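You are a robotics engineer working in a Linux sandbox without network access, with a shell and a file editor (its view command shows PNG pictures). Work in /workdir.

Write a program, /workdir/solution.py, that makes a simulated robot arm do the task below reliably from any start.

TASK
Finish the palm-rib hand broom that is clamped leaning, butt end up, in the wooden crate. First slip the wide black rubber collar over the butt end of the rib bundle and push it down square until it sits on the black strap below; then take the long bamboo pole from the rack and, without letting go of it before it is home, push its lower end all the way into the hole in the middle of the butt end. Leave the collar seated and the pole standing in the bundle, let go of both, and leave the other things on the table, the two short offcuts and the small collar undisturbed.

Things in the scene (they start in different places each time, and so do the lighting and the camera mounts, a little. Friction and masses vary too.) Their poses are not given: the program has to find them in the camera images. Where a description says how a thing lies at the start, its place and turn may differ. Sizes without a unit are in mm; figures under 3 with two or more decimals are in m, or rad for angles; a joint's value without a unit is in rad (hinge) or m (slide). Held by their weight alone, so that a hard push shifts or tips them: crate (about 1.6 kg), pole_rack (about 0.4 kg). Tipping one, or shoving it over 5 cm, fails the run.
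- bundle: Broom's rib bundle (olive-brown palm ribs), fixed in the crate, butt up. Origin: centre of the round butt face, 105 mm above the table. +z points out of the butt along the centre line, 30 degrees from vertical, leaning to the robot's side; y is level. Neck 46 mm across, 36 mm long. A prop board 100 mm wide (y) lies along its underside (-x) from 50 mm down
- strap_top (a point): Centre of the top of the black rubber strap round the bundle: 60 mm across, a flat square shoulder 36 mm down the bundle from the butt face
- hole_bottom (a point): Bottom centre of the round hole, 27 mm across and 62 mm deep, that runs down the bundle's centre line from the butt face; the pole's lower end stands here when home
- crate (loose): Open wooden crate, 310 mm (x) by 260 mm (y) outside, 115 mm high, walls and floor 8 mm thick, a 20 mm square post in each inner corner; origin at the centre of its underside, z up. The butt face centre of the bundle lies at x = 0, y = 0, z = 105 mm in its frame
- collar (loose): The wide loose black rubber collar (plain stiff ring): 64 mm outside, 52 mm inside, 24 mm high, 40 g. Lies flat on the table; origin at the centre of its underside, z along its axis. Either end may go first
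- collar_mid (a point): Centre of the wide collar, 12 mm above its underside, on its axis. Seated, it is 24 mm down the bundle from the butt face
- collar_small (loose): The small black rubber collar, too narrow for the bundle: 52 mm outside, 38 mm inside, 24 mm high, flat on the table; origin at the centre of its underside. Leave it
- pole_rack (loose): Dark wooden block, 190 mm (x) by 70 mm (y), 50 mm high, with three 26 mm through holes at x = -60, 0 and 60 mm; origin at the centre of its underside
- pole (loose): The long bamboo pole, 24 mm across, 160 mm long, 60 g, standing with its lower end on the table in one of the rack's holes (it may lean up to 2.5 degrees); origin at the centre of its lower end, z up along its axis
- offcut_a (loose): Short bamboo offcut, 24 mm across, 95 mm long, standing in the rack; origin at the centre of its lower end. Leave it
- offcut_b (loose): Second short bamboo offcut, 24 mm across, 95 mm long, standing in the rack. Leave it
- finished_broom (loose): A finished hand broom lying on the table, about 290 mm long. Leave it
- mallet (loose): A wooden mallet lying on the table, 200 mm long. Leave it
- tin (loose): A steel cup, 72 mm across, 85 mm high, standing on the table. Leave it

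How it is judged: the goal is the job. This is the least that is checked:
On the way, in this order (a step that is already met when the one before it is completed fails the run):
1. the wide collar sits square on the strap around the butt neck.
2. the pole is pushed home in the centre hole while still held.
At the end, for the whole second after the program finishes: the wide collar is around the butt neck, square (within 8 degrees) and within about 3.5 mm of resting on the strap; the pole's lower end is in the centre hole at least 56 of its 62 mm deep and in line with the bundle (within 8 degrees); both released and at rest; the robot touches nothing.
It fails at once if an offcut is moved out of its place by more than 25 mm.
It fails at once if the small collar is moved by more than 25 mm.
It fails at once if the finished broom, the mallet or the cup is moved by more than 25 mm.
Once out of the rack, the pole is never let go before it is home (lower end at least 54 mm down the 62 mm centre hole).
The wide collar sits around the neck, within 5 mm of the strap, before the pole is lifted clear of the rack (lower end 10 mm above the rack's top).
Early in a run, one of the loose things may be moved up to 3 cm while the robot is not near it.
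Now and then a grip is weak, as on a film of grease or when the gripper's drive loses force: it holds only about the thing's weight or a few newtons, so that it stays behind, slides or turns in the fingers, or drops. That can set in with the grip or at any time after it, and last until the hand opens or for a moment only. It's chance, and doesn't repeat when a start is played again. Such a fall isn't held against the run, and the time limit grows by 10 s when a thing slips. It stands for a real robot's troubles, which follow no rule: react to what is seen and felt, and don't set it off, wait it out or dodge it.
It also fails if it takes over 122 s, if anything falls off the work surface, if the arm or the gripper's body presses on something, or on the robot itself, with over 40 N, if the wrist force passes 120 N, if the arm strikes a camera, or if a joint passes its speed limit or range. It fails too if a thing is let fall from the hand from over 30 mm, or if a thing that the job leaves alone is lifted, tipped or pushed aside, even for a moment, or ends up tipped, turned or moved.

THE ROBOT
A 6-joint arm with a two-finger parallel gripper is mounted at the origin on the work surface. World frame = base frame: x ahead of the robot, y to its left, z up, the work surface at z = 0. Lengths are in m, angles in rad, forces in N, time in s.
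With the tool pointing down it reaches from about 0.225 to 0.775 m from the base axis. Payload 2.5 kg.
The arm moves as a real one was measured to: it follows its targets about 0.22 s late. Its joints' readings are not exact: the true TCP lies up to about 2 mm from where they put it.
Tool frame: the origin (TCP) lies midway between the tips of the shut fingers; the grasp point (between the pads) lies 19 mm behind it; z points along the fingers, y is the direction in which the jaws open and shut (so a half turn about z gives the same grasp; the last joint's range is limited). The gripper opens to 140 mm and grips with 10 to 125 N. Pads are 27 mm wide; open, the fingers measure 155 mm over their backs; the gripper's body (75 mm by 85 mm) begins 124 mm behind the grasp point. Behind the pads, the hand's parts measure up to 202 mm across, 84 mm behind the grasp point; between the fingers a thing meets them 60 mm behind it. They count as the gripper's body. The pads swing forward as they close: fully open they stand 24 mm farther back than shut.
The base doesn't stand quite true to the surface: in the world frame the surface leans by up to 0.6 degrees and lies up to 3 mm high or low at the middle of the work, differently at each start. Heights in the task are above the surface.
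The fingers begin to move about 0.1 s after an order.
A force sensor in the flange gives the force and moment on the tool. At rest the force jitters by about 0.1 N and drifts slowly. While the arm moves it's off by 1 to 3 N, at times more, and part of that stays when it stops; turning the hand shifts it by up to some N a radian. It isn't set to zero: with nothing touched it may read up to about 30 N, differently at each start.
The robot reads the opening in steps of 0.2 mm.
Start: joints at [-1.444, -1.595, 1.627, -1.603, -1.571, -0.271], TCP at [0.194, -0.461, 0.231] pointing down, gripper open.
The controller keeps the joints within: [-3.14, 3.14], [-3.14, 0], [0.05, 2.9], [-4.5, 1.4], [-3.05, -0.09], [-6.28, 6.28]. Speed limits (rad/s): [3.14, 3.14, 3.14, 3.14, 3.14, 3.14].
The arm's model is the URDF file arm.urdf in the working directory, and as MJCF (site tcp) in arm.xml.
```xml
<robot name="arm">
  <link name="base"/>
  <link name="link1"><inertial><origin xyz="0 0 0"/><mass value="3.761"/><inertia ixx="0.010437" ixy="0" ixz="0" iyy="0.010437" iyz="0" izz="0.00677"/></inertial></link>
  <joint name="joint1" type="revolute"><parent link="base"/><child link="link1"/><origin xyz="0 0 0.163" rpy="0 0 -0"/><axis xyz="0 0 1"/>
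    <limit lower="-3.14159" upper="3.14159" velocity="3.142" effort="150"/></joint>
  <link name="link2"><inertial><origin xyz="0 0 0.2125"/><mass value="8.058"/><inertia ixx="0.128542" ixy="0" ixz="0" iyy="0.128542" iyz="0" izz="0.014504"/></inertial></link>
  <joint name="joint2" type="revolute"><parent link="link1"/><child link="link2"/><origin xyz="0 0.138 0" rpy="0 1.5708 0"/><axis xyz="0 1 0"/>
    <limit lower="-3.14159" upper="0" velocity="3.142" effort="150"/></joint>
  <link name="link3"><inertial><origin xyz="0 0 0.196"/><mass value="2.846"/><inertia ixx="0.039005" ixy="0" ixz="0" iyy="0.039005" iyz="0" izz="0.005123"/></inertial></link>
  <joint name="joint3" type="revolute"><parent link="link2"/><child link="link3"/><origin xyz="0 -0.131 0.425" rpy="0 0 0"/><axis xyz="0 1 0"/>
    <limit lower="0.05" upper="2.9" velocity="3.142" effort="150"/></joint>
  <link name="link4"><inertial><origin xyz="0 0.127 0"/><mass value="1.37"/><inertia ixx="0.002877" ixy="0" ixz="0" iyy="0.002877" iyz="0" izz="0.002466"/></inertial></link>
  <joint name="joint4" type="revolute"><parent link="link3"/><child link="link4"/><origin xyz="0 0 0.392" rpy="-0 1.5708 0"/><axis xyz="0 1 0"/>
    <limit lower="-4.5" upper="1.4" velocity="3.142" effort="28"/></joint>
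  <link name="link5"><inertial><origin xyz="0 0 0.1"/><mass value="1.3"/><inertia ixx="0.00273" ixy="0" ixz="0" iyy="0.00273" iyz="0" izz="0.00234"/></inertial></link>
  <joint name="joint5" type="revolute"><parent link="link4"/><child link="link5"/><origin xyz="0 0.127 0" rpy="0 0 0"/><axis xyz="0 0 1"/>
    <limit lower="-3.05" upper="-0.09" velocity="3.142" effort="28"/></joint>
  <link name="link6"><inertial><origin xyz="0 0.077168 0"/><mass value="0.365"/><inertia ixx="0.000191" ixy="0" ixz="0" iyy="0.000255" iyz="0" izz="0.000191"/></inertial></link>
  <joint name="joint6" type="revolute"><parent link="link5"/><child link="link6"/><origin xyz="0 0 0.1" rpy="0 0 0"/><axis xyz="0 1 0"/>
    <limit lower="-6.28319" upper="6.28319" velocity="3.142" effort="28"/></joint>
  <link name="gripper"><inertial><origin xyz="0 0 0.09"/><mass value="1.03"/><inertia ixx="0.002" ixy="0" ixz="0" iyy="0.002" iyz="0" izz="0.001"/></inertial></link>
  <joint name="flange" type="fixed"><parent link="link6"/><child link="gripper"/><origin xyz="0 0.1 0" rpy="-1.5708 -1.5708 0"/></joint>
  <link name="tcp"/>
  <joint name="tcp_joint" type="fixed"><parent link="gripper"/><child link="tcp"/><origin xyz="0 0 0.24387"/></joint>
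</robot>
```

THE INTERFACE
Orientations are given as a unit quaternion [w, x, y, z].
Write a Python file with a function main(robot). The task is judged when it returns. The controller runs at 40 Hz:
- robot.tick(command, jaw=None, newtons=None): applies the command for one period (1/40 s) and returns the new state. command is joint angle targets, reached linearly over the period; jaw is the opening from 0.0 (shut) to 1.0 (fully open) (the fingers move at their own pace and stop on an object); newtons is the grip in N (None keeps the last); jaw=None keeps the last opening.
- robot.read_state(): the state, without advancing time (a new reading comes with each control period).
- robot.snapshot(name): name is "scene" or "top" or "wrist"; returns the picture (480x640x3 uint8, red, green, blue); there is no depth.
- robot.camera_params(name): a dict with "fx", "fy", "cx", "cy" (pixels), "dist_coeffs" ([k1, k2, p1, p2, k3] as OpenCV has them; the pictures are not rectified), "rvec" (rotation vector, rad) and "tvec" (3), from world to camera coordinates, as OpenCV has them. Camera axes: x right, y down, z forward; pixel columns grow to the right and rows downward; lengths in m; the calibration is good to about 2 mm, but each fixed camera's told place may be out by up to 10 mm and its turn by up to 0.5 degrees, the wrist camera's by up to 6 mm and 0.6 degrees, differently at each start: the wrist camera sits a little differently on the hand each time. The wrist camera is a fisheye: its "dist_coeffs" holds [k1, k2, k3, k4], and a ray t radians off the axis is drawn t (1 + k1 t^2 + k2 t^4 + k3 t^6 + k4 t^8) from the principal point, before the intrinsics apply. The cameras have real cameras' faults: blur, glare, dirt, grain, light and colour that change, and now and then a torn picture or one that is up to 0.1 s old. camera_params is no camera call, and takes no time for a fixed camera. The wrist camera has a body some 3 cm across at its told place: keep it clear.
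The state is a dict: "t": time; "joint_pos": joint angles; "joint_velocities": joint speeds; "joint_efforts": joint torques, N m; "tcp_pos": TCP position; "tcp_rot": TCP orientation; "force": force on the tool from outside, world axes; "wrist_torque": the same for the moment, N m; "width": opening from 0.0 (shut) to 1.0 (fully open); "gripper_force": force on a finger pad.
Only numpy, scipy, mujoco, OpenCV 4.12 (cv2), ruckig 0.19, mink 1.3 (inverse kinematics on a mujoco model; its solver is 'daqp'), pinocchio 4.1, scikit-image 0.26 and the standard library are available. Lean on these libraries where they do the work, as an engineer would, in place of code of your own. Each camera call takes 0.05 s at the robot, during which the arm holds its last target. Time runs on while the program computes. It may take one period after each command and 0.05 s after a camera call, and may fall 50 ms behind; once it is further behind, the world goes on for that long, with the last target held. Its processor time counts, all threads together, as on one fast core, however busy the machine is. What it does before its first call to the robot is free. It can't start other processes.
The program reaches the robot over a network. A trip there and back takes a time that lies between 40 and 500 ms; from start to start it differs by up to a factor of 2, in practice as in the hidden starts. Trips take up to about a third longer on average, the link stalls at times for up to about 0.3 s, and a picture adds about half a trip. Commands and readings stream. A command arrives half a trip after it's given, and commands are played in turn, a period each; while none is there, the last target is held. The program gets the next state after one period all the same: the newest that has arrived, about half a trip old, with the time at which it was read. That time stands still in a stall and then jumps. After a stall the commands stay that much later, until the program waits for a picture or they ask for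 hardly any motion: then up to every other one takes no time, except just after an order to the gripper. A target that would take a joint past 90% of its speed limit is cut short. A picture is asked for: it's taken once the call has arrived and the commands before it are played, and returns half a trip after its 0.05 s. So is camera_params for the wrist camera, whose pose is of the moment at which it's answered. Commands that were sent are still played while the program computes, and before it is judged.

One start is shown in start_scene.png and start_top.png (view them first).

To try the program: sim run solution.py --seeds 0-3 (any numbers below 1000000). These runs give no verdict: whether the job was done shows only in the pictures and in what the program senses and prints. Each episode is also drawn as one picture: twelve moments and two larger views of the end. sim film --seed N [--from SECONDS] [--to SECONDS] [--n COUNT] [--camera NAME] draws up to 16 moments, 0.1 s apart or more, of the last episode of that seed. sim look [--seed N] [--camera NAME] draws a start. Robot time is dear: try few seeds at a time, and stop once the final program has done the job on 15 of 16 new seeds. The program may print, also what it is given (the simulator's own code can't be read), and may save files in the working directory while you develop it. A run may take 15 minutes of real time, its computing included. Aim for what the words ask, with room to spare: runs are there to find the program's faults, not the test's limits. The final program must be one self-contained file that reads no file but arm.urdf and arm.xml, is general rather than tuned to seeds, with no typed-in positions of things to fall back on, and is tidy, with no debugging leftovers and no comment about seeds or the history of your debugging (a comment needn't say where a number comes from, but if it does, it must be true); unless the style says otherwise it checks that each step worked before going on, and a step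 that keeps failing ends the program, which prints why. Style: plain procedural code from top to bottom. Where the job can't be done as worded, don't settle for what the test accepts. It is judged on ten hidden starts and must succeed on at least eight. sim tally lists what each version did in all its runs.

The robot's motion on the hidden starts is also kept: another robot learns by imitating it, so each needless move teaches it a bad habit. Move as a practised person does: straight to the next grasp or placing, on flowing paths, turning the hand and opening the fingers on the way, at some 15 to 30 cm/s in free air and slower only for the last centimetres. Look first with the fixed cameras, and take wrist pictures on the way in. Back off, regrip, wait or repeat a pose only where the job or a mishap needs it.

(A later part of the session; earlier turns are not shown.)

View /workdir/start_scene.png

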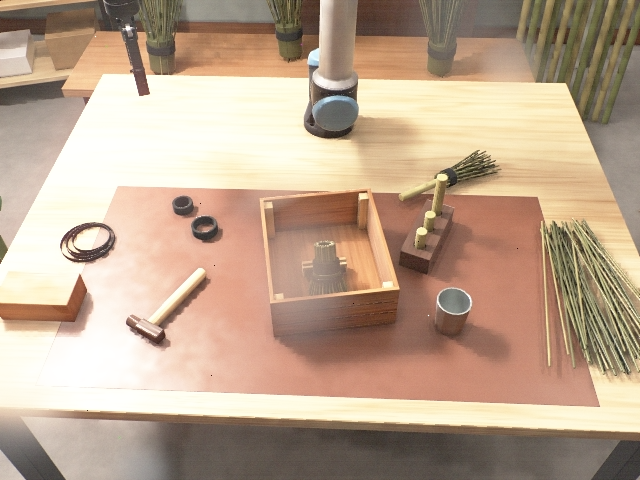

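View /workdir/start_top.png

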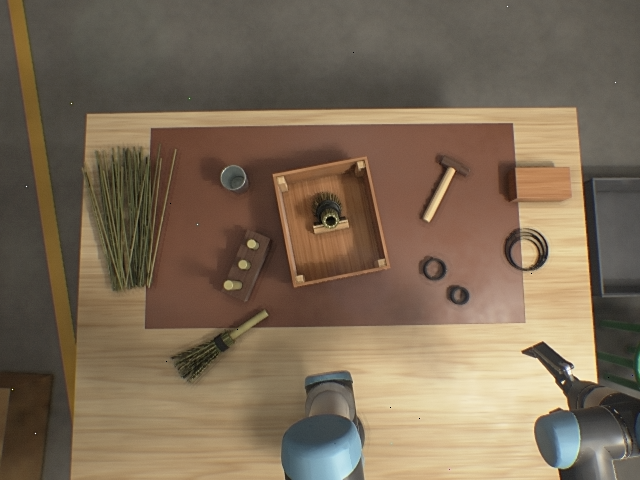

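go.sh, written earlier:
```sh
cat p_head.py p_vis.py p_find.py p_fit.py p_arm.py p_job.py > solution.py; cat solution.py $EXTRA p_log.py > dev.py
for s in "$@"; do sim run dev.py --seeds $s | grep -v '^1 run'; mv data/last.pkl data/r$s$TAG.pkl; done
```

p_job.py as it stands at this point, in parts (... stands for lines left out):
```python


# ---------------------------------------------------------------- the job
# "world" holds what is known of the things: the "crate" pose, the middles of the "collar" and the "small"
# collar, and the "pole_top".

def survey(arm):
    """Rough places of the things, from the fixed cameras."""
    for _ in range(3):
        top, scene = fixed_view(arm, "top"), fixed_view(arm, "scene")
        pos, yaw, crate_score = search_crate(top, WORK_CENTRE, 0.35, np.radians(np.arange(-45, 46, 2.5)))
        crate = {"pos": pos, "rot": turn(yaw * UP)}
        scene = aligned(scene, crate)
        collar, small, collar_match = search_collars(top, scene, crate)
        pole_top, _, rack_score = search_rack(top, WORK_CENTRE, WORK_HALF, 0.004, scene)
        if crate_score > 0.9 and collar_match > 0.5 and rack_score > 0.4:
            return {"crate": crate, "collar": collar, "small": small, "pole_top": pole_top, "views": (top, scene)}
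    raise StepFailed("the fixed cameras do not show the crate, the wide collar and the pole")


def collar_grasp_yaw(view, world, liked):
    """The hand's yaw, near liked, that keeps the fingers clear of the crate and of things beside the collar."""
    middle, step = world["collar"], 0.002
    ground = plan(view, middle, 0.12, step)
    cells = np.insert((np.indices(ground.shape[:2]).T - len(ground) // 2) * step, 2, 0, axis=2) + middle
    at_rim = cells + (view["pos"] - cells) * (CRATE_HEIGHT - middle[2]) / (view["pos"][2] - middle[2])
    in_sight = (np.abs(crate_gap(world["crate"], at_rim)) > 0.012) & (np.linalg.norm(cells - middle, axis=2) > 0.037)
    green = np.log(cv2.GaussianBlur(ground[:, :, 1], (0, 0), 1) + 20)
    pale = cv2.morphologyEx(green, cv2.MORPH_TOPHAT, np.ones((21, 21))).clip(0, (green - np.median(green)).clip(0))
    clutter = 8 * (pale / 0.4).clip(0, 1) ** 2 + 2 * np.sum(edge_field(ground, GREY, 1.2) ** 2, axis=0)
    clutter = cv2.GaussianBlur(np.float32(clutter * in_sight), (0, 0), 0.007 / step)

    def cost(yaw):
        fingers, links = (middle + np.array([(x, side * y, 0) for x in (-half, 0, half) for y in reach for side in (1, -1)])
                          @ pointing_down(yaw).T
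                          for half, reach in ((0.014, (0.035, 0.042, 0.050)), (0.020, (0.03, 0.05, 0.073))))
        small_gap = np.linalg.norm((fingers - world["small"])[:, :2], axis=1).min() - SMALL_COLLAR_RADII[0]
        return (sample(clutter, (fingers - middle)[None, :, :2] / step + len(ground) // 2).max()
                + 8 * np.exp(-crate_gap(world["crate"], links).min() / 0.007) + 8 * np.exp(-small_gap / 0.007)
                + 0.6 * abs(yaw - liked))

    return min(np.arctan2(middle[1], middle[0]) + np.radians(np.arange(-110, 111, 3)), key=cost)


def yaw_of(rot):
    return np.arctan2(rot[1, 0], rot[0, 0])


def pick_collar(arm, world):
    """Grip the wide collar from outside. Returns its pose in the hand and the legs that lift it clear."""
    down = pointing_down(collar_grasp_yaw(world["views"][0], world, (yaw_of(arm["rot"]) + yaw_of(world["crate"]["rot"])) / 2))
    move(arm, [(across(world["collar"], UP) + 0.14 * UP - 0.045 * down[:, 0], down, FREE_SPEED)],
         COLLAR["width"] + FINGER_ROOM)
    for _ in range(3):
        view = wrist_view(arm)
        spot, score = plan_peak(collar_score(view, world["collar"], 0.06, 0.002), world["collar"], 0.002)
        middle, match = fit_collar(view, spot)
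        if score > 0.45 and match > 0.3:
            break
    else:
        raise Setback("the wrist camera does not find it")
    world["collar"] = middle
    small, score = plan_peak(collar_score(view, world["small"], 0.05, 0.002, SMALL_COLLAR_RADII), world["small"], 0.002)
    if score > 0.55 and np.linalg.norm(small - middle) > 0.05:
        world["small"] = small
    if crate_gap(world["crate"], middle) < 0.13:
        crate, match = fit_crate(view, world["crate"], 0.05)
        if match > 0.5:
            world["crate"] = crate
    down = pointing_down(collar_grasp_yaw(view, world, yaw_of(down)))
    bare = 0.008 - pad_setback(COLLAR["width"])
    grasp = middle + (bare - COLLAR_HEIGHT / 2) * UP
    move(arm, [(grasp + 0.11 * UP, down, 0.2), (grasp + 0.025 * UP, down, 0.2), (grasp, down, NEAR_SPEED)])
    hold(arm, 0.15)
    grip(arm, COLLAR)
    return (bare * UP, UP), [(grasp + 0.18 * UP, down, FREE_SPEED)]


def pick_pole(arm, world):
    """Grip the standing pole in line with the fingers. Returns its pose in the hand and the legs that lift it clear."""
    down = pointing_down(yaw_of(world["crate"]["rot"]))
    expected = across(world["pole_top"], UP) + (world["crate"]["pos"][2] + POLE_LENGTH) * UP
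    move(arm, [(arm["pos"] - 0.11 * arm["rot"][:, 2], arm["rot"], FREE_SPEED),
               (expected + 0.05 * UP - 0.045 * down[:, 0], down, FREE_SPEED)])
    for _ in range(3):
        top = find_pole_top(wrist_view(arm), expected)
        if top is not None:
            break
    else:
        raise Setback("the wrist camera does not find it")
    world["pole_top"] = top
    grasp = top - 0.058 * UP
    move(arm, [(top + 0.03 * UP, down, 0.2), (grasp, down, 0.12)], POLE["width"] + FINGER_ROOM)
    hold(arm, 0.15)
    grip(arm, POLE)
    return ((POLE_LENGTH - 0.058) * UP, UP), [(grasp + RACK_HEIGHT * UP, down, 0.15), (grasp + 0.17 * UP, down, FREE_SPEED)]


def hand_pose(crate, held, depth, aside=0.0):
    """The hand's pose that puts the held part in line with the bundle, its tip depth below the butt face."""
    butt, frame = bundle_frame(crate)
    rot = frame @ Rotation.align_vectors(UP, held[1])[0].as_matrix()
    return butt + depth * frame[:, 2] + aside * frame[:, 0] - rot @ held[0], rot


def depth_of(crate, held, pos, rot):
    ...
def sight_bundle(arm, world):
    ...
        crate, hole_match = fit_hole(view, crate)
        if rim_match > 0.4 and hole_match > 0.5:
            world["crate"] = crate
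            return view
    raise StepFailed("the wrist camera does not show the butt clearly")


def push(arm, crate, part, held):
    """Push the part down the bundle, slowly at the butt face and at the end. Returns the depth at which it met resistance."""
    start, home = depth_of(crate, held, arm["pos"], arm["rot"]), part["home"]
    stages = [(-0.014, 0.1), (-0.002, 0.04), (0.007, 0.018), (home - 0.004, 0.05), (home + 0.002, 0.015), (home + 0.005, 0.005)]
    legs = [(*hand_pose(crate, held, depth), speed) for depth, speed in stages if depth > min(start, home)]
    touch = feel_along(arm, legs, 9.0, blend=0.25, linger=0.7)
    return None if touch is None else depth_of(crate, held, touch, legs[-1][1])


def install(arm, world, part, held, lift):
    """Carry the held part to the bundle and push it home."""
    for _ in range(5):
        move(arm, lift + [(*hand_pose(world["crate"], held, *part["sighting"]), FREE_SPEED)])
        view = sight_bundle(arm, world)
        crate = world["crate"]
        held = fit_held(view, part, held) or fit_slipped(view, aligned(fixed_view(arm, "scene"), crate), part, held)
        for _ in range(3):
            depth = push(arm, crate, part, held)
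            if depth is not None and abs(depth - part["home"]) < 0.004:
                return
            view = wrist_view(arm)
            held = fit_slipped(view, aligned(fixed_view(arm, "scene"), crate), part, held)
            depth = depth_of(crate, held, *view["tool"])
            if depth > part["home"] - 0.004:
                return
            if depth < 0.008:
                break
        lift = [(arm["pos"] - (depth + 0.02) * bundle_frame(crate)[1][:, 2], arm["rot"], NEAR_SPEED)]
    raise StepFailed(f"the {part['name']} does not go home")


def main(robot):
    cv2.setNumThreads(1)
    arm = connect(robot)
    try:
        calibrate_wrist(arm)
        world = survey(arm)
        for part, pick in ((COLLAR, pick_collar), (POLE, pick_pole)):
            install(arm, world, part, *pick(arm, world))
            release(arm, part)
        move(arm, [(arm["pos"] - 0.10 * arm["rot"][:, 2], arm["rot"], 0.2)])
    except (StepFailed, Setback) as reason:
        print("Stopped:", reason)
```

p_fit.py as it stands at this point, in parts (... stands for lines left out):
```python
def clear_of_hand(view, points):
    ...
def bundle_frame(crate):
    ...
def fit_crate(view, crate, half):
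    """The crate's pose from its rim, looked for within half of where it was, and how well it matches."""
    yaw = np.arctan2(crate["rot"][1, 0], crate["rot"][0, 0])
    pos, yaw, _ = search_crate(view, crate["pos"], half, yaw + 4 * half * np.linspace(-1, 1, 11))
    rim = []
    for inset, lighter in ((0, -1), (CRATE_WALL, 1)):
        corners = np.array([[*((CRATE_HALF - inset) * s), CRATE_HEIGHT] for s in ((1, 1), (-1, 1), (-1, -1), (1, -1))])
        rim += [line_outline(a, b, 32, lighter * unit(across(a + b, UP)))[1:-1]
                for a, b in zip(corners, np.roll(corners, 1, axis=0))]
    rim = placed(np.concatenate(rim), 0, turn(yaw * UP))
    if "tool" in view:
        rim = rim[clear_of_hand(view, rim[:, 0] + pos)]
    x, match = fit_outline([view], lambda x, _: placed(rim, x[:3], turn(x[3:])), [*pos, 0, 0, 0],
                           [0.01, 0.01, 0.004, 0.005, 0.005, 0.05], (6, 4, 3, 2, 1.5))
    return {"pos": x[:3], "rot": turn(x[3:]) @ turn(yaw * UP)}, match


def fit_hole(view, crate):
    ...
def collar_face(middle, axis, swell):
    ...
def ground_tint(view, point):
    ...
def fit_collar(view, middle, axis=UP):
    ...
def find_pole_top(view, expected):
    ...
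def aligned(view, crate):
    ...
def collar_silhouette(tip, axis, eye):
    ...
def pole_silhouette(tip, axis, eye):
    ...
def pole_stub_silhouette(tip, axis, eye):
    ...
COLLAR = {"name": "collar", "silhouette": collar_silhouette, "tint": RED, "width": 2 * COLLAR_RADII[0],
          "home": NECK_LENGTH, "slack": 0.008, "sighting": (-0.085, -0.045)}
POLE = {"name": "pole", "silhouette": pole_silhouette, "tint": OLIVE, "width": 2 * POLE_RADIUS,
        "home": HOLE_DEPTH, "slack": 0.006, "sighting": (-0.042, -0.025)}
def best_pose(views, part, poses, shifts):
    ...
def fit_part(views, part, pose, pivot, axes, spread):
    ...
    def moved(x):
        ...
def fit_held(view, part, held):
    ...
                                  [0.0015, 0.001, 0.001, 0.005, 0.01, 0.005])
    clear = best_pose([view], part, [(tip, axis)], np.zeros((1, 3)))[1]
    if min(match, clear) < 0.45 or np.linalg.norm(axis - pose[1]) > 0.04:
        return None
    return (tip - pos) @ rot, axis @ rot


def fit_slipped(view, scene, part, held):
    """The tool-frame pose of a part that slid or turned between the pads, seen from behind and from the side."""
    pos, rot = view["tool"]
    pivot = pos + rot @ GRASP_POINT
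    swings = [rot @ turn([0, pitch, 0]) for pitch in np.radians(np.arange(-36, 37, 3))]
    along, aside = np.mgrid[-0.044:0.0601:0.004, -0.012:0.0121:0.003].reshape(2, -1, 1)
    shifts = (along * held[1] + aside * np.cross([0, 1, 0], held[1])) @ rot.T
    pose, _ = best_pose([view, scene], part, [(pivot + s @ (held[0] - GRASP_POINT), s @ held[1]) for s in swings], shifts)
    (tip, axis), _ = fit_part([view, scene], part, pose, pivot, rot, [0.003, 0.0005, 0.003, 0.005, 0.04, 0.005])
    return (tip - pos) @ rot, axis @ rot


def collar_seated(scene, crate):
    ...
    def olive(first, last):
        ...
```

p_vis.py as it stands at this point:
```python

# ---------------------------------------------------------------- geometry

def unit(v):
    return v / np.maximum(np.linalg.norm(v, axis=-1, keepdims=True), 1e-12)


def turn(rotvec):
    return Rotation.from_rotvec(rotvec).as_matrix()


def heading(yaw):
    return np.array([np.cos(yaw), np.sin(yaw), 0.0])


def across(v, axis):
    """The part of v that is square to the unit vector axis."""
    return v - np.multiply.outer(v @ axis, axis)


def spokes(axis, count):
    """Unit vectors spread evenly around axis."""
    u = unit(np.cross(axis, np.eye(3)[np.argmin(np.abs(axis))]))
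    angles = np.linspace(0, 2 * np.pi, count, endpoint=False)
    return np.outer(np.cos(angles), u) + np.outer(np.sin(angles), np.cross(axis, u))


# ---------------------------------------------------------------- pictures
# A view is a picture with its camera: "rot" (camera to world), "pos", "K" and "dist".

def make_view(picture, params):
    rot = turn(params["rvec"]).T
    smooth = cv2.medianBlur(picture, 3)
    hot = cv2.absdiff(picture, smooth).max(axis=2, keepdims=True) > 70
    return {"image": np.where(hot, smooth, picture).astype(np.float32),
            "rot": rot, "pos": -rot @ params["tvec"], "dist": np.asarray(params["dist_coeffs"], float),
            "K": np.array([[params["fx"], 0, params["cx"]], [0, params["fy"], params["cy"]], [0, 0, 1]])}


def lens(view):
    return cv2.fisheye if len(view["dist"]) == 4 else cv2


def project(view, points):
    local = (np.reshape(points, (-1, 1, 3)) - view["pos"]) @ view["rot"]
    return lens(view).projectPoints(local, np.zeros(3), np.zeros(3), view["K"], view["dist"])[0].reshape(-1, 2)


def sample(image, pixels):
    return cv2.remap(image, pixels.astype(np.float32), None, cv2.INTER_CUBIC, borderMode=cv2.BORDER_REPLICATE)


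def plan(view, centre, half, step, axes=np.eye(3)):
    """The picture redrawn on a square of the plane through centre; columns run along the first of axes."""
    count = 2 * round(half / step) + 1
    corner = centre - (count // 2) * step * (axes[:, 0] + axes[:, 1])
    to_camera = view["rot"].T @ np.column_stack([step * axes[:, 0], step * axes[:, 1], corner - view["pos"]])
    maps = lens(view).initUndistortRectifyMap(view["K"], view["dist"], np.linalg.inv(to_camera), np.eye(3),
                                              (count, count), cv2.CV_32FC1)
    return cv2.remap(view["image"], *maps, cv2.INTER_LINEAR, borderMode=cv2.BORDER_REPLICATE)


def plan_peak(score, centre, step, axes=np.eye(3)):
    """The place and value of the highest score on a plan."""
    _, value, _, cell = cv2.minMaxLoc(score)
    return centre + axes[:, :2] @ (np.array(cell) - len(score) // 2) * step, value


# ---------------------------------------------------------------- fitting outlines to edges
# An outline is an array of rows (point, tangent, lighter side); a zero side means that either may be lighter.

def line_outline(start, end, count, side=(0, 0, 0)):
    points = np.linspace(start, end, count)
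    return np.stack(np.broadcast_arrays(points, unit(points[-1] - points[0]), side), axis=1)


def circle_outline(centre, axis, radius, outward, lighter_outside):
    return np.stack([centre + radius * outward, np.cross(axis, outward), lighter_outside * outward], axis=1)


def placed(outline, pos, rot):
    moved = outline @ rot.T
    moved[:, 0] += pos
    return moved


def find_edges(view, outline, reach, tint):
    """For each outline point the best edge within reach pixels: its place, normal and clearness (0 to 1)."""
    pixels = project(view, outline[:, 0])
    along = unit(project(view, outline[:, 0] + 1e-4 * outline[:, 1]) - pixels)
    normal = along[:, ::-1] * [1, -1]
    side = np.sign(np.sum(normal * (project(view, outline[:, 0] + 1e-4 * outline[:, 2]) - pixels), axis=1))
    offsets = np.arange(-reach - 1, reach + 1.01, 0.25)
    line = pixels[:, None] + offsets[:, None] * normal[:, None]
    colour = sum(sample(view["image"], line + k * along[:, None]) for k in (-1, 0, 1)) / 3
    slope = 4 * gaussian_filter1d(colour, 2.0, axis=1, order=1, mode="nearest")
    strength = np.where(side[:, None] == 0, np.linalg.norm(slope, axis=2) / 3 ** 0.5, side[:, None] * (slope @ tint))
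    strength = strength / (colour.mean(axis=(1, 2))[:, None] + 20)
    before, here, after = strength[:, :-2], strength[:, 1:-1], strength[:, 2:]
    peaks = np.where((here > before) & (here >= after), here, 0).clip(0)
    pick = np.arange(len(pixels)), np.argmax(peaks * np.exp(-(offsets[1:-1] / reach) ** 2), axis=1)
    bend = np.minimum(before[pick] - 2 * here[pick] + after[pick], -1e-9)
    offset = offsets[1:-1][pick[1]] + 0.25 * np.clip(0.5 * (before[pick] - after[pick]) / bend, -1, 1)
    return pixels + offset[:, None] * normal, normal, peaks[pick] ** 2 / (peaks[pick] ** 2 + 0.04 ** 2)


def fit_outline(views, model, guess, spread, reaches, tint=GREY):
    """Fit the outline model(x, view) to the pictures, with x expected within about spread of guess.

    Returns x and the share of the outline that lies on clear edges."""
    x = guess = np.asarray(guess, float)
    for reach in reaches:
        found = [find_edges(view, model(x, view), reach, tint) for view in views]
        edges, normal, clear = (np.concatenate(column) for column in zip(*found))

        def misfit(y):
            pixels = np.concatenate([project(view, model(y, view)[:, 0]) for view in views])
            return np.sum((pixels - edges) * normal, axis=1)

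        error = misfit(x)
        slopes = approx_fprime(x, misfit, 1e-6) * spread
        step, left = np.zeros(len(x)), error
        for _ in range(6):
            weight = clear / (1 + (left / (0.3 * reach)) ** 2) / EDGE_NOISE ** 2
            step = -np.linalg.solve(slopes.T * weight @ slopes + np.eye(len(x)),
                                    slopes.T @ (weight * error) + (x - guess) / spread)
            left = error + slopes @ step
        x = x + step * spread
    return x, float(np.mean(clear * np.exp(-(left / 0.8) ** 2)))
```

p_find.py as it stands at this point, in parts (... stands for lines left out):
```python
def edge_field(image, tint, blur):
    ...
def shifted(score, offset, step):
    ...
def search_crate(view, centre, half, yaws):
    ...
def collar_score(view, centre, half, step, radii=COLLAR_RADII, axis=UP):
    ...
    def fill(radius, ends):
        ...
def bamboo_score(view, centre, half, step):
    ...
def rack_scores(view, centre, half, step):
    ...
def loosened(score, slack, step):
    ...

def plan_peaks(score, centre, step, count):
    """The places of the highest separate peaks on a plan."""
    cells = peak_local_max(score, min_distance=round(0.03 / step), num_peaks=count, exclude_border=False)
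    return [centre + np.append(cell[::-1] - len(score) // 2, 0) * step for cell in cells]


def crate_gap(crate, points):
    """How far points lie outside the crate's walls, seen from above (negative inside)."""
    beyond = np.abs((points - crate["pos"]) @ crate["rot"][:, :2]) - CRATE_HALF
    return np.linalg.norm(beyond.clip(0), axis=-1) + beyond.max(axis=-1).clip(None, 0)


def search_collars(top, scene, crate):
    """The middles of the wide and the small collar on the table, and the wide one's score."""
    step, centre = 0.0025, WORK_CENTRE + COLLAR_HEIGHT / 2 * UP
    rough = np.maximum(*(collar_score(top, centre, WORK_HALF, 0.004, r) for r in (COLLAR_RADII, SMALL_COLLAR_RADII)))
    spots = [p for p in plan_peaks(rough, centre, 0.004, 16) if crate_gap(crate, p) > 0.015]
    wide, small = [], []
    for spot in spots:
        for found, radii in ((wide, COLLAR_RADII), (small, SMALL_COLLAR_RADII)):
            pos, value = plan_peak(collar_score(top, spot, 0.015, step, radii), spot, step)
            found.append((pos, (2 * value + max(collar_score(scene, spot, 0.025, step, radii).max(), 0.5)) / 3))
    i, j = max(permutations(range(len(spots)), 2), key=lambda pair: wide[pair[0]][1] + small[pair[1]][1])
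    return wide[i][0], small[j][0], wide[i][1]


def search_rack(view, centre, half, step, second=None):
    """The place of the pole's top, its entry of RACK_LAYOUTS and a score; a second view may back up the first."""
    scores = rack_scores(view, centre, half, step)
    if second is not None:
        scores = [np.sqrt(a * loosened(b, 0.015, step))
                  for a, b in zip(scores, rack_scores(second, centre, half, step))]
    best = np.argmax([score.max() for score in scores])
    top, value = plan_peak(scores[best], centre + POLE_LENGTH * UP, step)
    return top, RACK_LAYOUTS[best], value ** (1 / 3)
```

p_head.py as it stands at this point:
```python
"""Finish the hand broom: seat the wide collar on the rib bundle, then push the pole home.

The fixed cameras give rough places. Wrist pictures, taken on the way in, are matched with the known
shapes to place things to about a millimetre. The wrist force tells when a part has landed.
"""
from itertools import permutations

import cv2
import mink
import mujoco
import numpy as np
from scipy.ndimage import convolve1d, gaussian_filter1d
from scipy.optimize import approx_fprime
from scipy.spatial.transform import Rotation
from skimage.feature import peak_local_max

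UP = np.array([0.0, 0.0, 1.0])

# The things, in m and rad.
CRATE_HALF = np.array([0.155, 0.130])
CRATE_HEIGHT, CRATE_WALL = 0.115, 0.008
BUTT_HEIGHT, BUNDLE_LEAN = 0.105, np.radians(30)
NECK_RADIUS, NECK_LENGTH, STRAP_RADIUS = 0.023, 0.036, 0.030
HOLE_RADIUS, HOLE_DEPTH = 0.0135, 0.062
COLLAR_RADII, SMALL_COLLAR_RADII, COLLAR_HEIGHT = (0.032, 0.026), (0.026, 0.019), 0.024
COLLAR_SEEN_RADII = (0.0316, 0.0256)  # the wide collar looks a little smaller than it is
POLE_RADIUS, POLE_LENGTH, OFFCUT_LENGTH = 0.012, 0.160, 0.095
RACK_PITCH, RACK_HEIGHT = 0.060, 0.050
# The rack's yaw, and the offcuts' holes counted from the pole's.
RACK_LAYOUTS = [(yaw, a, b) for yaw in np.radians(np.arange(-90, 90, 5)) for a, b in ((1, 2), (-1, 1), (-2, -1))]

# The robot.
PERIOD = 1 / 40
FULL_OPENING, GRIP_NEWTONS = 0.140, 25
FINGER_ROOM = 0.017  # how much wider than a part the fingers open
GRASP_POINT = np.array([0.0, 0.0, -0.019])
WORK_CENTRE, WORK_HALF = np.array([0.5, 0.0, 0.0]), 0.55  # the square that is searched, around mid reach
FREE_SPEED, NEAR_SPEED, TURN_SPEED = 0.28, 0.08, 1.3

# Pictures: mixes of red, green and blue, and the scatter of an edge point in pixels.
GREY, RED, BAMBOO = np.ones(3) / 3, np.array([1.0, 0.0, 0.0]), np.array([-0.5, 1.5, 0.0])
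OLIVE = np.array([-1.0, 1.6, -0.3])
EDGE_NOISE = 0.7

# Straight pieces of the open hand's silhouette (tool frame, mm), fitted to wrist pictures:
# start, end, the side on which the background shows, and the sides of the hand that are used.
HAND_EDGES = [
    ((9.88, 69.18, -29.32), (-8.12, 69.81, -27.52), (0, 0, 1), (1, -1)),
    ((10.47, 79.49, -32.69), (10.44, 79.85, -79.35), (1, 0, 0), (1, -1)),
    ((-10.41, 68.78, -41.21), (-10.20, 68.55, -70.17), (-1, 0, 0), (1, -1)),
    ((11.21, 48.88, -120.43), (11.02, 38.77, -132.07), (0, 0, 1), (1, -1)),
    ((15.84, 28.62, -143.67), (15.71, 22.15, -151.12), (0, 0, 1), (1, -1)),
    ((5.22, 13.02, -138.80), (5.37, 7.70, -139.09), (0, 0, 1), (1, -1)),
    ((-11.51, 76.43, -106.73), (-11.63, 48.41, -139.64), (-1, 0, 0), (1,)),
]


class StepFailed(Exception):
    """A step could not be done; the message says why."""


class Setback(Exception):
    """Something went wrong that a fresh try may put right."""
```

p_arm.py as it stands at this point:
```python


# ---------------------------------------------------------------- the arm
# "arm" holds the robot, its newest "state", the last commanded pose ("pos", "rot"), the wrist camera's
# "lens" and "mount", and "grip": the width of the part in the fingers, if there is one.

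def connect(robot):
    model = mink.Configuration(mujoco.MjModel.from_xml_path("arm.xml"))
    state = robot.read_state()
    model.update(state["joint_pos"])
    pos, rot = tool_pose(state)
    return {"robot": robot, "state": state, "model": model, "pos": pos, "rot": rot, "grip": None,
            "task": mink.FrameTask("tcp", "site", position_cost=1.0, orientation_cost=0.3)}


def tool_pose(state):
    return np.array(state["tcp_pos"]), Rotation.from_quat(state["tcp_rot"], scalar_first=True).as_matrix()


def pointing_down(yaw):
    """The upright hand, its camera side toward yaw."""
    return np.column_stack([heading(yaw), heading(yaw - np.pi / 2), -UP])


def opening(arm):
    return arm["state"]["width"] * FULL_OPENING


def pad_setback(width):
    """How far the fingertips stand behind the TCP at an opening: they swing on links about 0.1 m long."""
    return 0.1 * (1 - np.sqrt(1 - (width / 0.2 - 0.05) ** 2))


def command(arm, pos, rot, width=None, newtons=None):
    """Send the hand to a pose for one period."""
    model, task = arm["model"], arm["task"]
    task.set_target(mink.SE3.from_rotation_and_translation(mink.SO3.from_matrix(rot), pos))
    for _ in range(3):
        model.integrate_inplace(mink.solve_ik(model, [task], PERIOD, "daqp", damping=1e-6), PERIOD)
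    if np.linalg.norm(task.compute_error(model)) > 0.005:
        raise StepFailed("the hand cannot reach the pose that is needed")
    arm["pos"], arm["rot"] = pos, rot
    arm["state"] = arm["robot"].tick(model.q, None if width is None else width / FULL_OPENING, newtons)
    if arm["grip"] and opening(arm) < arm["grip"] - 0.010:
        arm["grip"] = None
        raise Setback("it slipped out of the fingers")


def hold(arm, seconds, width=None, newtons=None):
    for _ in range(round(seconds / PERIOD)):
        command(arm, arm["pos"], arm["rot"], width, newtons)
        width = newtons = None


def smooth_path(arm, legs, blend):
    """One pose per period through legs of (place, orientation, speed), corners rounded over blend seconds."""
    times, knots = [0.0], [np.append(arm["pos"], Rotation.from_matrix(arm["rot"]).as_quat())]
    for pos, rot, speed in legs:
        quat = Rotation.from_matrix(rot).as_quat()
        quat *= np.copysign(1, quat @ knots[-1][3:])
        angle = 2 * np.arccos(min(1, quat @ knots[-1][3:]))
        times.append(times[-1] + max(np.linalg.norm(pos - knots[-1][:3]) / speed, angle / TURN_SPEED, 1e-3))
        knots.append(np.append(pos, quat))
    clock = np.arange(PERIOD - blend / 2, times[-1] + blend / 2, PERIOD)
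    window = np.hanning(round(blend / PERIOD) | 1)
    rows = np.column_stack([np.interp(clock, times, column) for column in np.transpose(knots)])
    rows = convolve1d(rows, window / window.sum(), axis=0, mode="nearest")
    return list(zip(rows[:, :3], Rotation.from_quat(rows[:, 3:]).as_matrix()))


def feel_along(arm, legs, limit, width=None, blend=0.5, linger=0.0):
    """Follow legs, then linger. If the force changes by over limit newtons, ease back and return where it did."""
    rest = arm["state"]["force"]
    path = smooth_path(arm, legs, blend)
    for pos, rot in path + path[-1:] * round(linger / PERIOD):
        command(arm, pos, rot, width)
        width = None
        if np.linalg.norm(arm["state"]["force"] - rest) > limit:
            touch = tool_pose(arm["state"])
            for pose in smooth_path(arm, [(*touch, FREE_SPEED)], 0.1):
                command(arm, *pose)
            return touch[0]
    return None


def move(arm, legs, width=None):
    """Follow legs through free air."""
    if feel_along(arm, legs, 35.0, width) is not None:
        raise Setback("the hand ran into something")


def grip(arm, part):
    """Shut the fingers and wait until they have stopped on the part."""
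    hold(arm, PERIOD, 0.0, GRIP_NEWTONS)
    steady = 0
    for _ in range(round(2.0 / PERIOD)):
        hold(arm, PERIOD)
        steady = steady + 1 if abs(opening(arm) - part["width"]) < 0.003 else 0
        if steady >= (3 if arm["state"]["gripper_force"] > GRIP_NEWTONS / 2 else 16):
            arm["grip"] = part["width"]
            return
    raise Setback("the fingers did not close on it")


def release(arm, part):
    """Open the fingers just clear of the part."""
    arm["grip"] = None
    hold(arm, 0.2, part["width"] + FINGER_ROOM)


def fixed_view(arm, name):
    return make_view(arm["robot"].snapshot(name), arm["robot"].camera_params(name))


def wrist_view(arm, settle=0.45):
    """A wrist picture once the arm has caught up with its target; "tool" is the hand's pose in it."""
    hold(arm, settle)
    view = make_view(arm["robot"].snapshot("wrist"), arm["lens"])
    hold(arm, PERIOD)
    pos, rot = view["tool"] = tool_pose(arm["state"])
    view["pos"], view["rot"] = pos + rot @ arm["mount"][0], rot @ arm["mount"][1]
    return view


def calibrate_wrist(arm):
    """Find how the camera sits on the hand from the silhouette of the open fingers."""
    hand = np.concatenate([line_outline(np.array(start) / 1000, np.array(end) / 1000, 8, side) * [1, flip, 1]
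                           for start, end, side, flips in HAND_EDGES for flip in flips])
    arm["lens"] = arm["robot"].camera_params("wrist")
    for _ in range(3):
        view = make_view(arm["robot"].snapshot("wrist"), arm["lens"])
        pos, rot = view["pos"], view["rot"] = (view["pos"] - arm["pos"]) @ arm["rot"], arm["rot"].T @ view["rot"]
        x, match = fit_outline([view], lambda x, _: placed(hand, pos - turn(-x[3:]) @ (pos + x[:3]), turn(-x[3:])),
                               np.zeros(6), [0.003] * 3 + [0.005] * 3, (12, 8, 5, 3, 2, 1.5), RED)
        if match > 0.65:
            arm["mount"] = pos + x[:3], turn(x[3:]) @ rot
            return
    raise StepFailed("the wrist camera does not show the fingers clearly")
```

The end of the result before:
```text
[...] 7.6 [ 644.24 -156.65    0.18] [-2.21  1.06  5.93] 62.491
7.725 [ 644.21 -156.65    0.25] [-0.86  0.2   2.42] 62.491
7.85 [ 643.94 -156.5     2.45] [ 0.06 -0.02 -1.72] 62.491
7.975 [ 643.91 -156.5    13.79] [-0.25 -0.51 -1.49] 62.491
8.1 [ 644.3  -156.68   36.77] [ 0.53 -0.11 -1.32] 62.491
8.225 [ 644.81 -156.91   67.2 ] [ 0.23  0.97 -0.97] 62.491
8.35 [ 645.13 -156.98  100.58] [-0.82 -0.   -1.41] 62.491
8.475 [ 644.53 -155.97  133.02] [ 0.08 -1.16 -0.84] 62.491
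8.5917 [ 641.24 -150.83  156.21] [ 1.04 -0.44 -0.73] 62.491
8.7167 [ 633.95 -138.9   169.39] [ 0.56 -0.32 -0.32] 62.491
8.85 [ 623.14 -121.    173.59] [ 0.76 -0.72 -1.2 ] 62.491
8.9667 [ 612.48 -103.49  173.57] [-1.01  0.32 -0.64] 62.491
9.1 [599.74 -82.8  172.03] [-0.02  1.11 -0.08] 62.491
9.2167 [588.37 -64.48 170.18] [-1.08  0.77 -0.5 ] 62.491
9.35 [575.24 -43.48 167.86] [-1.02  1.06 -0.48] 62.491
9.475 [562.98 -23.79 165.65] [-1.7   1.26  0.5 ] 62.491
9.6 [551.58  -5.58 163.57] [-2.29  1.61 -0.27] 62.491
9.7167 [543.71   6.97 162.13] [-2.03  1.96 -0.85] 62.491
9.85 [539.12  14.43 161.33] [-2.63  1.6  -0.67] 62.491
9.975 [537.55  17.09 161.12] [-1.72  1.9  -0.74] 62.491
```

```bash
cd /workdir; python - <<'E'
s=open('p_job.py').read()
s=s.replace('''# collar, and the "pole_top".''','''# collar, the "pole_top", and the latest "top" view.''').replace('"views": (top, scene)','"top": top')
a=s.index('    def cost(yaw)')
s=s[:a]+'''    def cost(yaw):
        fingers, links = (middle + points @ pointing_down(yaw).T for points in (FINGER_PRINT, LINK_PRINT))
        gaps = (np.linalg.norm(across(fingers - world["small"], UP), axis=1) - SMALL_COLLAR_RADII[0],
                wall_gap(world["crate"], links, middle))
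        return (sample(clutter, (fingers - middle)[None, :, :2] / step + len(ground) // 2).max()
                + sum(8 * np.exp(-gap.min() / 0.007) for gap in gaps) + 0.6 * abs(yaw - liked))

    return min(np.arctan2(middle[1], middle[0]) + np.radians(np.arange(-110, 111, 3)), key=cost)


def sight_collar(arm, world):
    """Place the wide collar exactly, and its neighbours, which may have been moved. Returns the wrist view."""
    step = 0.002
    for _ in range(3):
        view = wrist_view(arm)
        spot, score = plan_peak(collar_score(view, world["collar"], 0.06, step), world["collar"], step)
        middle, match = fit_collar(view, spot)
        if score > max(0.4, collar_score(view, spot, 0.01, step, SMALL_COLLAR_RADII).max()) and match > 0.25:
            break
    else:
        raise Setback("the wrist camera does not find it")
    world["collar"] = middle
    small, score = plan_peak(collar_score(view, world["small"], 0.05, step, SMALL_COLLAR_RADII), world["small"], step)
    if score > 0.55 and np.linalg.norm(small - middle) > 0.05:
        world["small"] = small
    if crate_gap(world["crate"], middle) < 0.13:
        crate, match = fit_crate(view, world["crate"], 0.05)
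        if match > 0.6:
            world["crate"] = crate
    return view


def pick_collar(arm, world, lead):
    """Grip the wide collar from outside. Returns its pose in the hand and the legs that lift it clear."""
    liked = (yaw_of(arm["rot"]) + yaw_of(world["crate"]["rot"])) / 2
    down = pointing_down(collar_grasp_yaw(world["top"], world, liked))
    move(arm, lead + [(across(world["collar"], UP) + 0.15 * UP - 0.045 * down[:, 0], down, FREE_SPEED)],
         COLLAR["width"] + FINGER_ROOM)
    down = pointing_down(collar_grasp_yaw(sight_collar(arm, world), world, yaw_of(down)))
    jut = 0.008 - pad_setback(COLLAR["width"])
    grasp = world["collar"] + (jut - COLLAR_HEIGHT / 2) * UP
    grip(arm, COLLAR, [(grasp + 0.125 * UP, down, 0.2), (grasp + 0.025 * UP, down, 0.2), (grasp, down, NEAR_SPEED)])
    return (jut * UP, UP), [(grasp + 0.18 * UP, down, FREE_SPEED)]


def pick_pole(arm, world, lead):
    """Grip the pole in line with the fingers. Returns its pose in the hand and the legs that lift it clear."""
    down = pointing_down(yaw_of(world["crate"]["rot"]))
    expected = across(world["pole_top"], UP) + (world["crate"]["pos"][2] + POLE_LENGTH) * UP
    move(arm, lead + [(expected + 0.05 * UP - 0.045 * down[:, 0], down, FREE_SPEED)])
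    for _ in range(3):
        top = find_pole_top(wrist_view(arm), expected)
        if top is not None:
            break
    else:
        raise Setback("the wrist camera does not find it")
    world["pole_top"] = top
    grasp = top - POLE_IN_HAND * UP
    grip(arm, POLE, [(top + 0.03 * UP, down, 0.2), (grasp, down, 0.12)])
    return (((POLE_LENGTH - POLE_IN_HAND) * UP, UP),
            [(grasp + RACK_HEIGHT * UP, down, 0.15), (grasp + 0.17 * UP, down, FREE_SPEED)])


'''+s[s.index('def hand_pose'):s.index('def push')]+'''def push(arm, crate, part, held):
    """Push the part down the bundle, slowly at the butt face and at the end.

    Returns the depth at which it met resistance, or None if it met none."""
    start, home = depth_of(crate, held, arm["pos"], arm["rot"]), part["home"]
    stages = [(-0.015, 0.12), (-0.002, 0.04), (0.007, 0.018), (home - 0.004, 0.05), (home + 0.002, 0.015),
              (home + part["slack"], 0.006)]
    legs = [(*hand_pose(crate, held, depth), speed) for depth, speed in stages if depth > min(start, home)]
    touch = feel_along(arm, legs, 9.0, blend=0.25, linger=0.8)
    return None if touch is None else depth_of(crate, held, touch, legs[-1][1])


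def look_at_depth(arm, crate, part, held):
    """After a push that did not feel right: the part's pose in the hand, and how deep it is seen to be."""
    if part is COLLAR:
        return held, NECK_LENGTH if collar_seated(side_view(arm, crate), crate) else 0.0
    view = wrist_view(arm)
    held = fit_slipped(view, side_view(arm, crate), {**POLE, "silhouette": pole_stub_silhouette}, held, 6)
    return held, depth_of(crate, held, *view["tool"])


def install(arm, world, part, held, lead):
    """Carry the held part to the bundle and push it home."""
    depth, aside = part["sighting"]
    lead = lead + [(*hand_pose(world["crate"], held, min(depth, -0.085), aside), FREE_SPEED)]
    for _ in range(5):
        move(arm, lead + [(*hand_pose(world["crate"], held, *part["sighting"]), 0.2)])
        view = sight_bundle(arm, world)
        crate = world["crate"]
        held = fit_held(view, part, held) or fit_slipped(view, side_view(arm, crate), part, held, 36)
        for _ in range(3):
            depth = push(arm, crate, part, held)
            if depth is not None and depth > part["home"] - 0.003:
                return
            held, depth = look_at_depth(arm, crate, part, held)
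            if depth > part["home"] - 0.003:
                return
            if depth < 0.008:
                break
        lead = [(arm["pos"] - (max(depth, 0) + 0.015) * bundle_frame(crate)[1][:, 2], arm["rot"], NEAR_SPEED)]
        if part is COLLAR:
            lead = [(*hand_pose(crate, held, -0.02), NEAR_SPEED)]
    raise StepFailed(f"the {part['name']} does not go home")


def withdrawal(arm):
    """The leg that draws the fingers straight back, to above the crate and the pole."""
    back = -arm["rot"][:, 2]
    return [(arm["pos"] + back * max(0, (0.21 - arm["pos"][2]) / back[2]), arm["rot"], FREE_SPEED)]


def look_again(arm, world, part):
    """Swing the arm out of the fixed cameras' way and find a part that has gone astray."""
    azimuth = np.copysign(1.2, arm["pos"][1] if part is POLE else -1)
    move(arm, withdrawal(arm) + [(0.5 * heading(azimuth) + 0.25 * UP, pointing_down(azimuth), FREE_SPEED)])
    for _ in range(3):
        top, scene = (aligned(fixed_view(arm, name), world["crate"]) for name in ("top", "scene"))
        if part is COLLAR:
            world["collar"], score = search_fallen_collar(top, world)
        else:
            world["pole_top"], _, score = search_rack(top, across(world["pole_top"], UP), 0.25, 0.004, scene)
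        if score > 0.45:
            world["top"] = top
            return
    raise StepFailed(f"the {part['name']} is nowhere to be seen in a pose in which it can be picked up")


def fit_on(arm, world, part, pick):
    """Fetch a part, push it home and let go, starting over if it slips."""
    for _ in range(4):
        grasp = None
        try:
            held, lift = pick(arm, world, withdrawal(arm))
            grasp = arm["pos"]
            install(arm, world, part, held, lift)
            release(arm, part)
            return
        except Setback as reason:
            if arm["grip"]:
                raise StepFailed(f"while carrying the {part['name']}, {reason}") from None
            print(f"Setback with the {part['name']}: {reason}.")
        stayed = grasp is not None and np.linalg.norm(across(arm["state"]["tcp_pos"] - grasp, UP)) < 0.03
        release(arm, part)
        if not stayed:
            if part is COLLAR and collar_seated(side_view(arm, world["crate"]), world["crate"]):
                return
            look_again(arm, world, part)
    raise StepFailed(f"four tries with the {part['name']} came to nothing")


def main(robot):
    cv2.setNumThreads(1)
    arm = connect(robot)
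    try:
        calibrate_wrist(arm)
        world = survey(arm)
        fit_on(arm, world, COLLAR, pick_collar)
        fit_on(arm, world, POLE, pick_pole)
        move(arm, withdrawal(arm))
        print("The collar is seated and the pole is home.")
    except (StepFailed, Setback) as reason:
        print(f"Stopped: {reason}.")
'''
s=s.replace('''def collar_grasp_yaw(''','''def side_view(arm, crate):
    return aligned(fixed_view(arm, "scene"), crate)


def collar_grasp_yaw(''')
open('p_job.py','w').write(s)

s=open('p_fit.py').read()
s=s.replace("def fit_slipped(view, scene, part, held):","def fit_slipped(view, scene, part, held, degrees):").replace("np.arange(-36, 37, 3)","np.arange(-degrees, degrees + 1, 3)")
s=s.replace('yaw = np.arctan2(crate["rot"][1, 0], crate["rot"][0, 0])','yaw = yaw_of(crate["rot"])')
open('p_fit.py','w').write(s)
s=open('p_vis.py').read()
s=s.replace("def across(",'''def yaw_of(rot):
    return np.arctan2(rot[1, 0], rot[0, 0])


def across(''')
open('p_vis.py','w').write(s)
s=open('p_find.py').read()
a=s.index('def crate_gap');b=s.index('def search_collars')
s=s[:a]+'''def crate_gap(crate, points, half=CRATE_HALF, centre=(0, 0)):
    """How far points lie outside the crate, or another rectangle in its frame, seen from above (negative inside)."""
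    beyond = np.abs((points - crate["pos"]) @ crate["rot"][:, :2] - centre) - half
    return np.linalg.norm(beyond.clip(0), axis=-1) + beyond.max(axis=-1).clip(None, 0)


def wall_gap(crate, points, place):
    """The room that points have to the crate's walls and the bundle, on the same side of the walls as place."""
    if crate_gap(crate, place) > 0:
        return crate_gap(crate, points)
    return np.minimum(-crate_gap(crate, points) - CRATE_WALL, crate_gap(crate, points, *BUNDLE_PRINT))


'''+s[b:]
s=s.replace('''def search_rack(''','''def search_fallen_collar(top, world):
    """The middle of the wide collar lying on the table or on the crate's floor, and its score."""
    crate, step, best = world["crate"], 0.0025, (world["collar"], 0)
    centre = WORK_CENTRE + (crate["pos"][2] + COLLAR_HEIGHT / 2) * UP
    for spot in plan_peaks(collar_score(top, centre, WORK_HALF, 0.004), centre, 0.004, 16):
        if crate_gap(crate, spot, *BUNDLE_PRINT) > 0 and np.linalg.norm(spot - world["small"]) > 0.04:
            spot = spot + CRATE_WALL * UP * (crate_gap(crate, spot) < 0)
            best = max(best, plan_peak(collar_score(top, spot, 0.015, step), spot, step), key=lambda found: found[1])
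    return best


def search_rack(''')
open('p_find.py','w').write(s)
s=open('p_head.py').read()
s=s.replace("NECK_RADIUS, NECK_L","BUNDLE_PRINT = (0.070, 0.050), (0.045, 0.0)  # half size and centre of bundle and prop, from above, in the crate\nNECK_RADIUS, NECK_L",1)
s=s.replace("GRASP_POINT =",'''POLE_IN_HAND = 0.058  # how much of the pole lies between the pads
# Seen from above with the hand opened for the collar: the fingertips, and the links below the crate's rim.
FINGER_PRINT = np.array([(x, s * y, 0) for x in (-0.014, 0, 0.014) for y in (0.035, 0.042, 0.05) for s in (1, -1)])
LINK_PRINT = np.array([(x, s * y, 0) for x in (-0.02, 0, 0.02) for y in (0.03, 0.05, 0.073) for s in (1, -1)])
GRASP_POINT =''')
open('p_head.py','w').write(s)
s=open('p_arm.py').read()
s=s.replace("legs, 35.0, width","legs, 40.0, width").replace('''def grip(arm, part):
    """Shut the fingers and wait until they have stopped on the part."""
''','''def grip(arm, part, legs):
    """Come down around the part along legs, shut the fingers and wait until they have stopped on it."""
    if feel_along(arm, legs, 12.0, part["width"] + FINGER_ROOM, linger=0.15) is not None:
        raise Setback("a finger came down on something")
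''')
open('p_arm.py','w').write(s)
E
sed -i 's/find_fallen/search_fallen_collar collar_seated look_at_depth/' p_log.py; cat > x_none.py <<'E'
E
bash go.sh 2 5 11 17 21 27 | grep -v 'fit_crate\|drawn'
```

```text
seed 2: ran (28.47 s, 0.46 s of it while the program computed)
  peaks (forces smoothed over 0.04 s; joint_speed as a share of its limit): {'wrist_N': 30.3, 'joint_speed': 0.32}
  printed:
    0.0 survey crate=[549.4   3.5   0. ][  0.   0. -10.] collar=[ 336. -264.   12.] small=[ 612. -328.   12.] pole_top=[508. 264. 160.] top=view
    0.0 collar_grasp_yaw -1.2768
    4.8 fit_collar ([ 324.6 -268.7    8.5] 0.6036)
    4.8 collar_grasp_yaw -1.3024
    10.5 fit_hole ([548.7  25.3   0. ][-0.   0.  -9.1] 0.9512)
    10.5 fit_held ([-0.6  0.3  4.6] [-14.8   0.1 999.9])
    13.7 push 0.0371
    16.8 find_pole_top [497.1 262.6 160. ]
    22.4 fit_hole ([552.   23.7   0.4][-0.   0.  -9.1] 0.9757)
    22.4 fit_held ([ -3.8   0.8 102.7] [-27.1   2.4 999.6])
    25.8 push 0.0627
    The collar is seated and the pole is home.
seed 5: ran (36.8 s, 0.42 s of it while the program computed)
  peaks (forces smoothed over 0.04 s; joint_speed as a share of its limit): {'wrist_N': 41.46, 'joint_speed': 0.4}
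  printed:
    0.0 survey crate=[622.7 117.8   0. ][ 0.  0. -5.] collar=[ 477.5 -245.5   12. ] small=[ 452.  -338.5   12. ] pole_top=[372. 380. 160.] top=view
    0.0 collar_grasp_yaw -1.1381
    4.9 fit_collar ([ 498.3 -265.7    8.2] 0.7163)
    4.9 collar_grasp_yaw -2.3050
    Setback with the collar: it slipped out of the fingers.
    8.9 collar_grasp_yaw -1.4673
    11.1 fit_collar ([ 498.1 -265.1    5.5] 0.7151)
    11.1 collar_grasp_yaw -2.2519
    17.6 fit_hole ([627.4 116.8  -2.1][-0.2 -0.  -4.3] 0.7013)
    17.6 fit_held ([-1.9  0.4  3.2] [-16.3  -0.4 999.9])
    20.6 push 0.0325
    20.6 collar_seated True
    20.6 look_at_depth (([-1.9  0.4  3.2] [-16.3  -0.4 999.9]) 0.0360)
    24.7 find_pole_top [369.  380.8 157.9]
    30.5 fit_hole ([627.8 117.8   0.6][-0.1 -0.1 -4.4] 0.9261)
    30.5 fit_held ([  0.    0.5 101.2] [   6.     2.2 1000. ])
    34.2 push 0.0661
    The collar is seated and the pole is home.
seed 11: ran (27.74 s, 0.46 s of it while the program computed)
  peaks (forces smoothed over 0.04 s; joint_speed as a share of its limit): {'wrist_N': 35.99, 'joint_speed': 0.34}
  printed:
    0.0 survey crate=[628.6 -30.8   0. ][  0.   0. -10.] collar=[ 488. -196.   12.] small=[ 424.  -329.5   12. ] pole_top=[572. 192. 160.] top=view
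    0.0 collar_grasp_yaw -1.6735
    4.8 fit_collar ([ 501.2 -223.7    9.7] 0.7204)
    4.8 collar_grasp_yaw -1.8160
    10.5 fit_hole ([639.6 -33.6  -4.6][  0.2  -0.  -10.5] 0.9644)
    10.5 fit_held ([-0.9  0.4  4.8] [-12.4   0.9 999.9])
    13.6 push 0.0336
    16.5 find_pole_top [581.1 195.2 155.4]
    21.9 fit_hole ([642.  -35.8  -1.3][ -0.2  -0.1 -10.1] 0.9613)
    21.9 fit_held ([  0.5   1.  101.7] [   5.1    4.7 1000. ])
    25.2 push 0.0640
    The collar is seated and the pole is home.
seed 17: ran (29.1 s, 0.49 s of it while the program computed)
  peaks (forces smoothed over 0.04 s; joint_speed as a share of its limit): {'wrist_N': 24.09, 'joint_speed': 0.36}
  printed:
    0.0 survey crate=[540.1 -89.8   0. ][ 0.   0.  -2.5] collar=[ 436. -276.   12.] small=[ 596.  -349.5   12. ] pole_top=[632. 288. 160.] top=view
    0.0 collar_grasp_yaw -1.4370
    4.6 fit_collar ([ 450.4 -291.4   10.4] 0.7663)
    4.6 collar_grasp_yaw -1.3422
    10.1 fit_hole ([565.4 -81.6   0.5][-0.   0.1 -2.7] 0.9579)
    10.1 fit_held ([-0.6  0.1  4.8] [-14.8  -0.1 999.9])
    13.3 push 0.0366
    16.9 find_pole_top [642.3 284.  160.5]
    23.0 fit_hole ([568.4 -82.8   0.3][ 0.   0.  -2.8] 0.9595)
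    23.0 fit_held ([ -0.8   0.1 101.5] [   2.4    1.7 1000. ])
    26.5 push 0.0648
    The collar is seated and the pole is home.
seed 21: ran (30.08 s, 0.5 s of it while the program computed)
  peaks (forces smoothed over 0.04 s; joint_speed as a share of its limit): {'wrist_N': 22.7, 'joint_speed': 0.29}
  printed:
    0.0 survey crate=[681.2 -32.    0. ][  0.   0. -10.] collar=[ 560.  -281.5   12. ] small=[ 532. -372.   12.] pole_top=[460. 200. 160.] top=view
    0.0 collar_grasp_yaw -1.6003
    5.5 fit_collar ([ 554.3 -293.5   10.7] 0.7622)
    5.5 collar_grasp_yaw -1.5167
    11.3 fit_hole ([690.7 -45.5   1.7][-0.3  0.2 -8.9] 0.9653)
    11.3 fit_held ([-1.3  0.2  2.3] [-13.7  -0.1 999.9])
    14.9 push 0.0391
    18.3 find_pole_top [452.8 194.1 161.7]
    24.0 fit_hole ([693.3 -46.6   1.5][-0.2  0.1 -8.9] 0.9569)
    24.0 fit_held ([ -1.5   0.9 102.5] [-10.8   3.8 999.9])
    27.4 push 0.0630
    The collar is seated and the pole is home.
seed 27: ran (29.74 s, 0.46 s of it while the program computed)
  peaks (forces smoothed over 0.04 s; joint_speed as a share of its limit): {'wrist_N': 23.7, 'joint_speed': 0.25}
  printed:
    0.0 survey crate=[679.4  76.7   0. ][ 0.  0. -5.] collar=[ 376. -456.   12.] small=[ 553.5 -352.    12. ] pole_top=[504. 360. 160.] top=view
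    0.0 collar_grasp_yaw -0.8638
    4.7 fit_collar ([ 370.4 -455.5   10.3] 0.6976)
    4.7 collar_grasp_yaw -1.0277
    11.3 fit_hole ([676.8  75.6   4.9][-0.1 -0.1 -3.8] 0.9329)
    11.3 fit_held ([-0.8  0.3  4.9] [-12.3   0.6 999.9])
    14.5 push 0.0371
    17.9 find_pole_top [496.3 364.6 164.9]
    23.8 fit_hole ([679.8  74.6   4.9][-0.  -0.  -3.8] 0.9568)
    23.8 fit_held ([  1.    0.3 101.9] [   4.2   -0.7 1000. ])
    27.1 push 0.0616
    The collar is seated and the pole is home.
```

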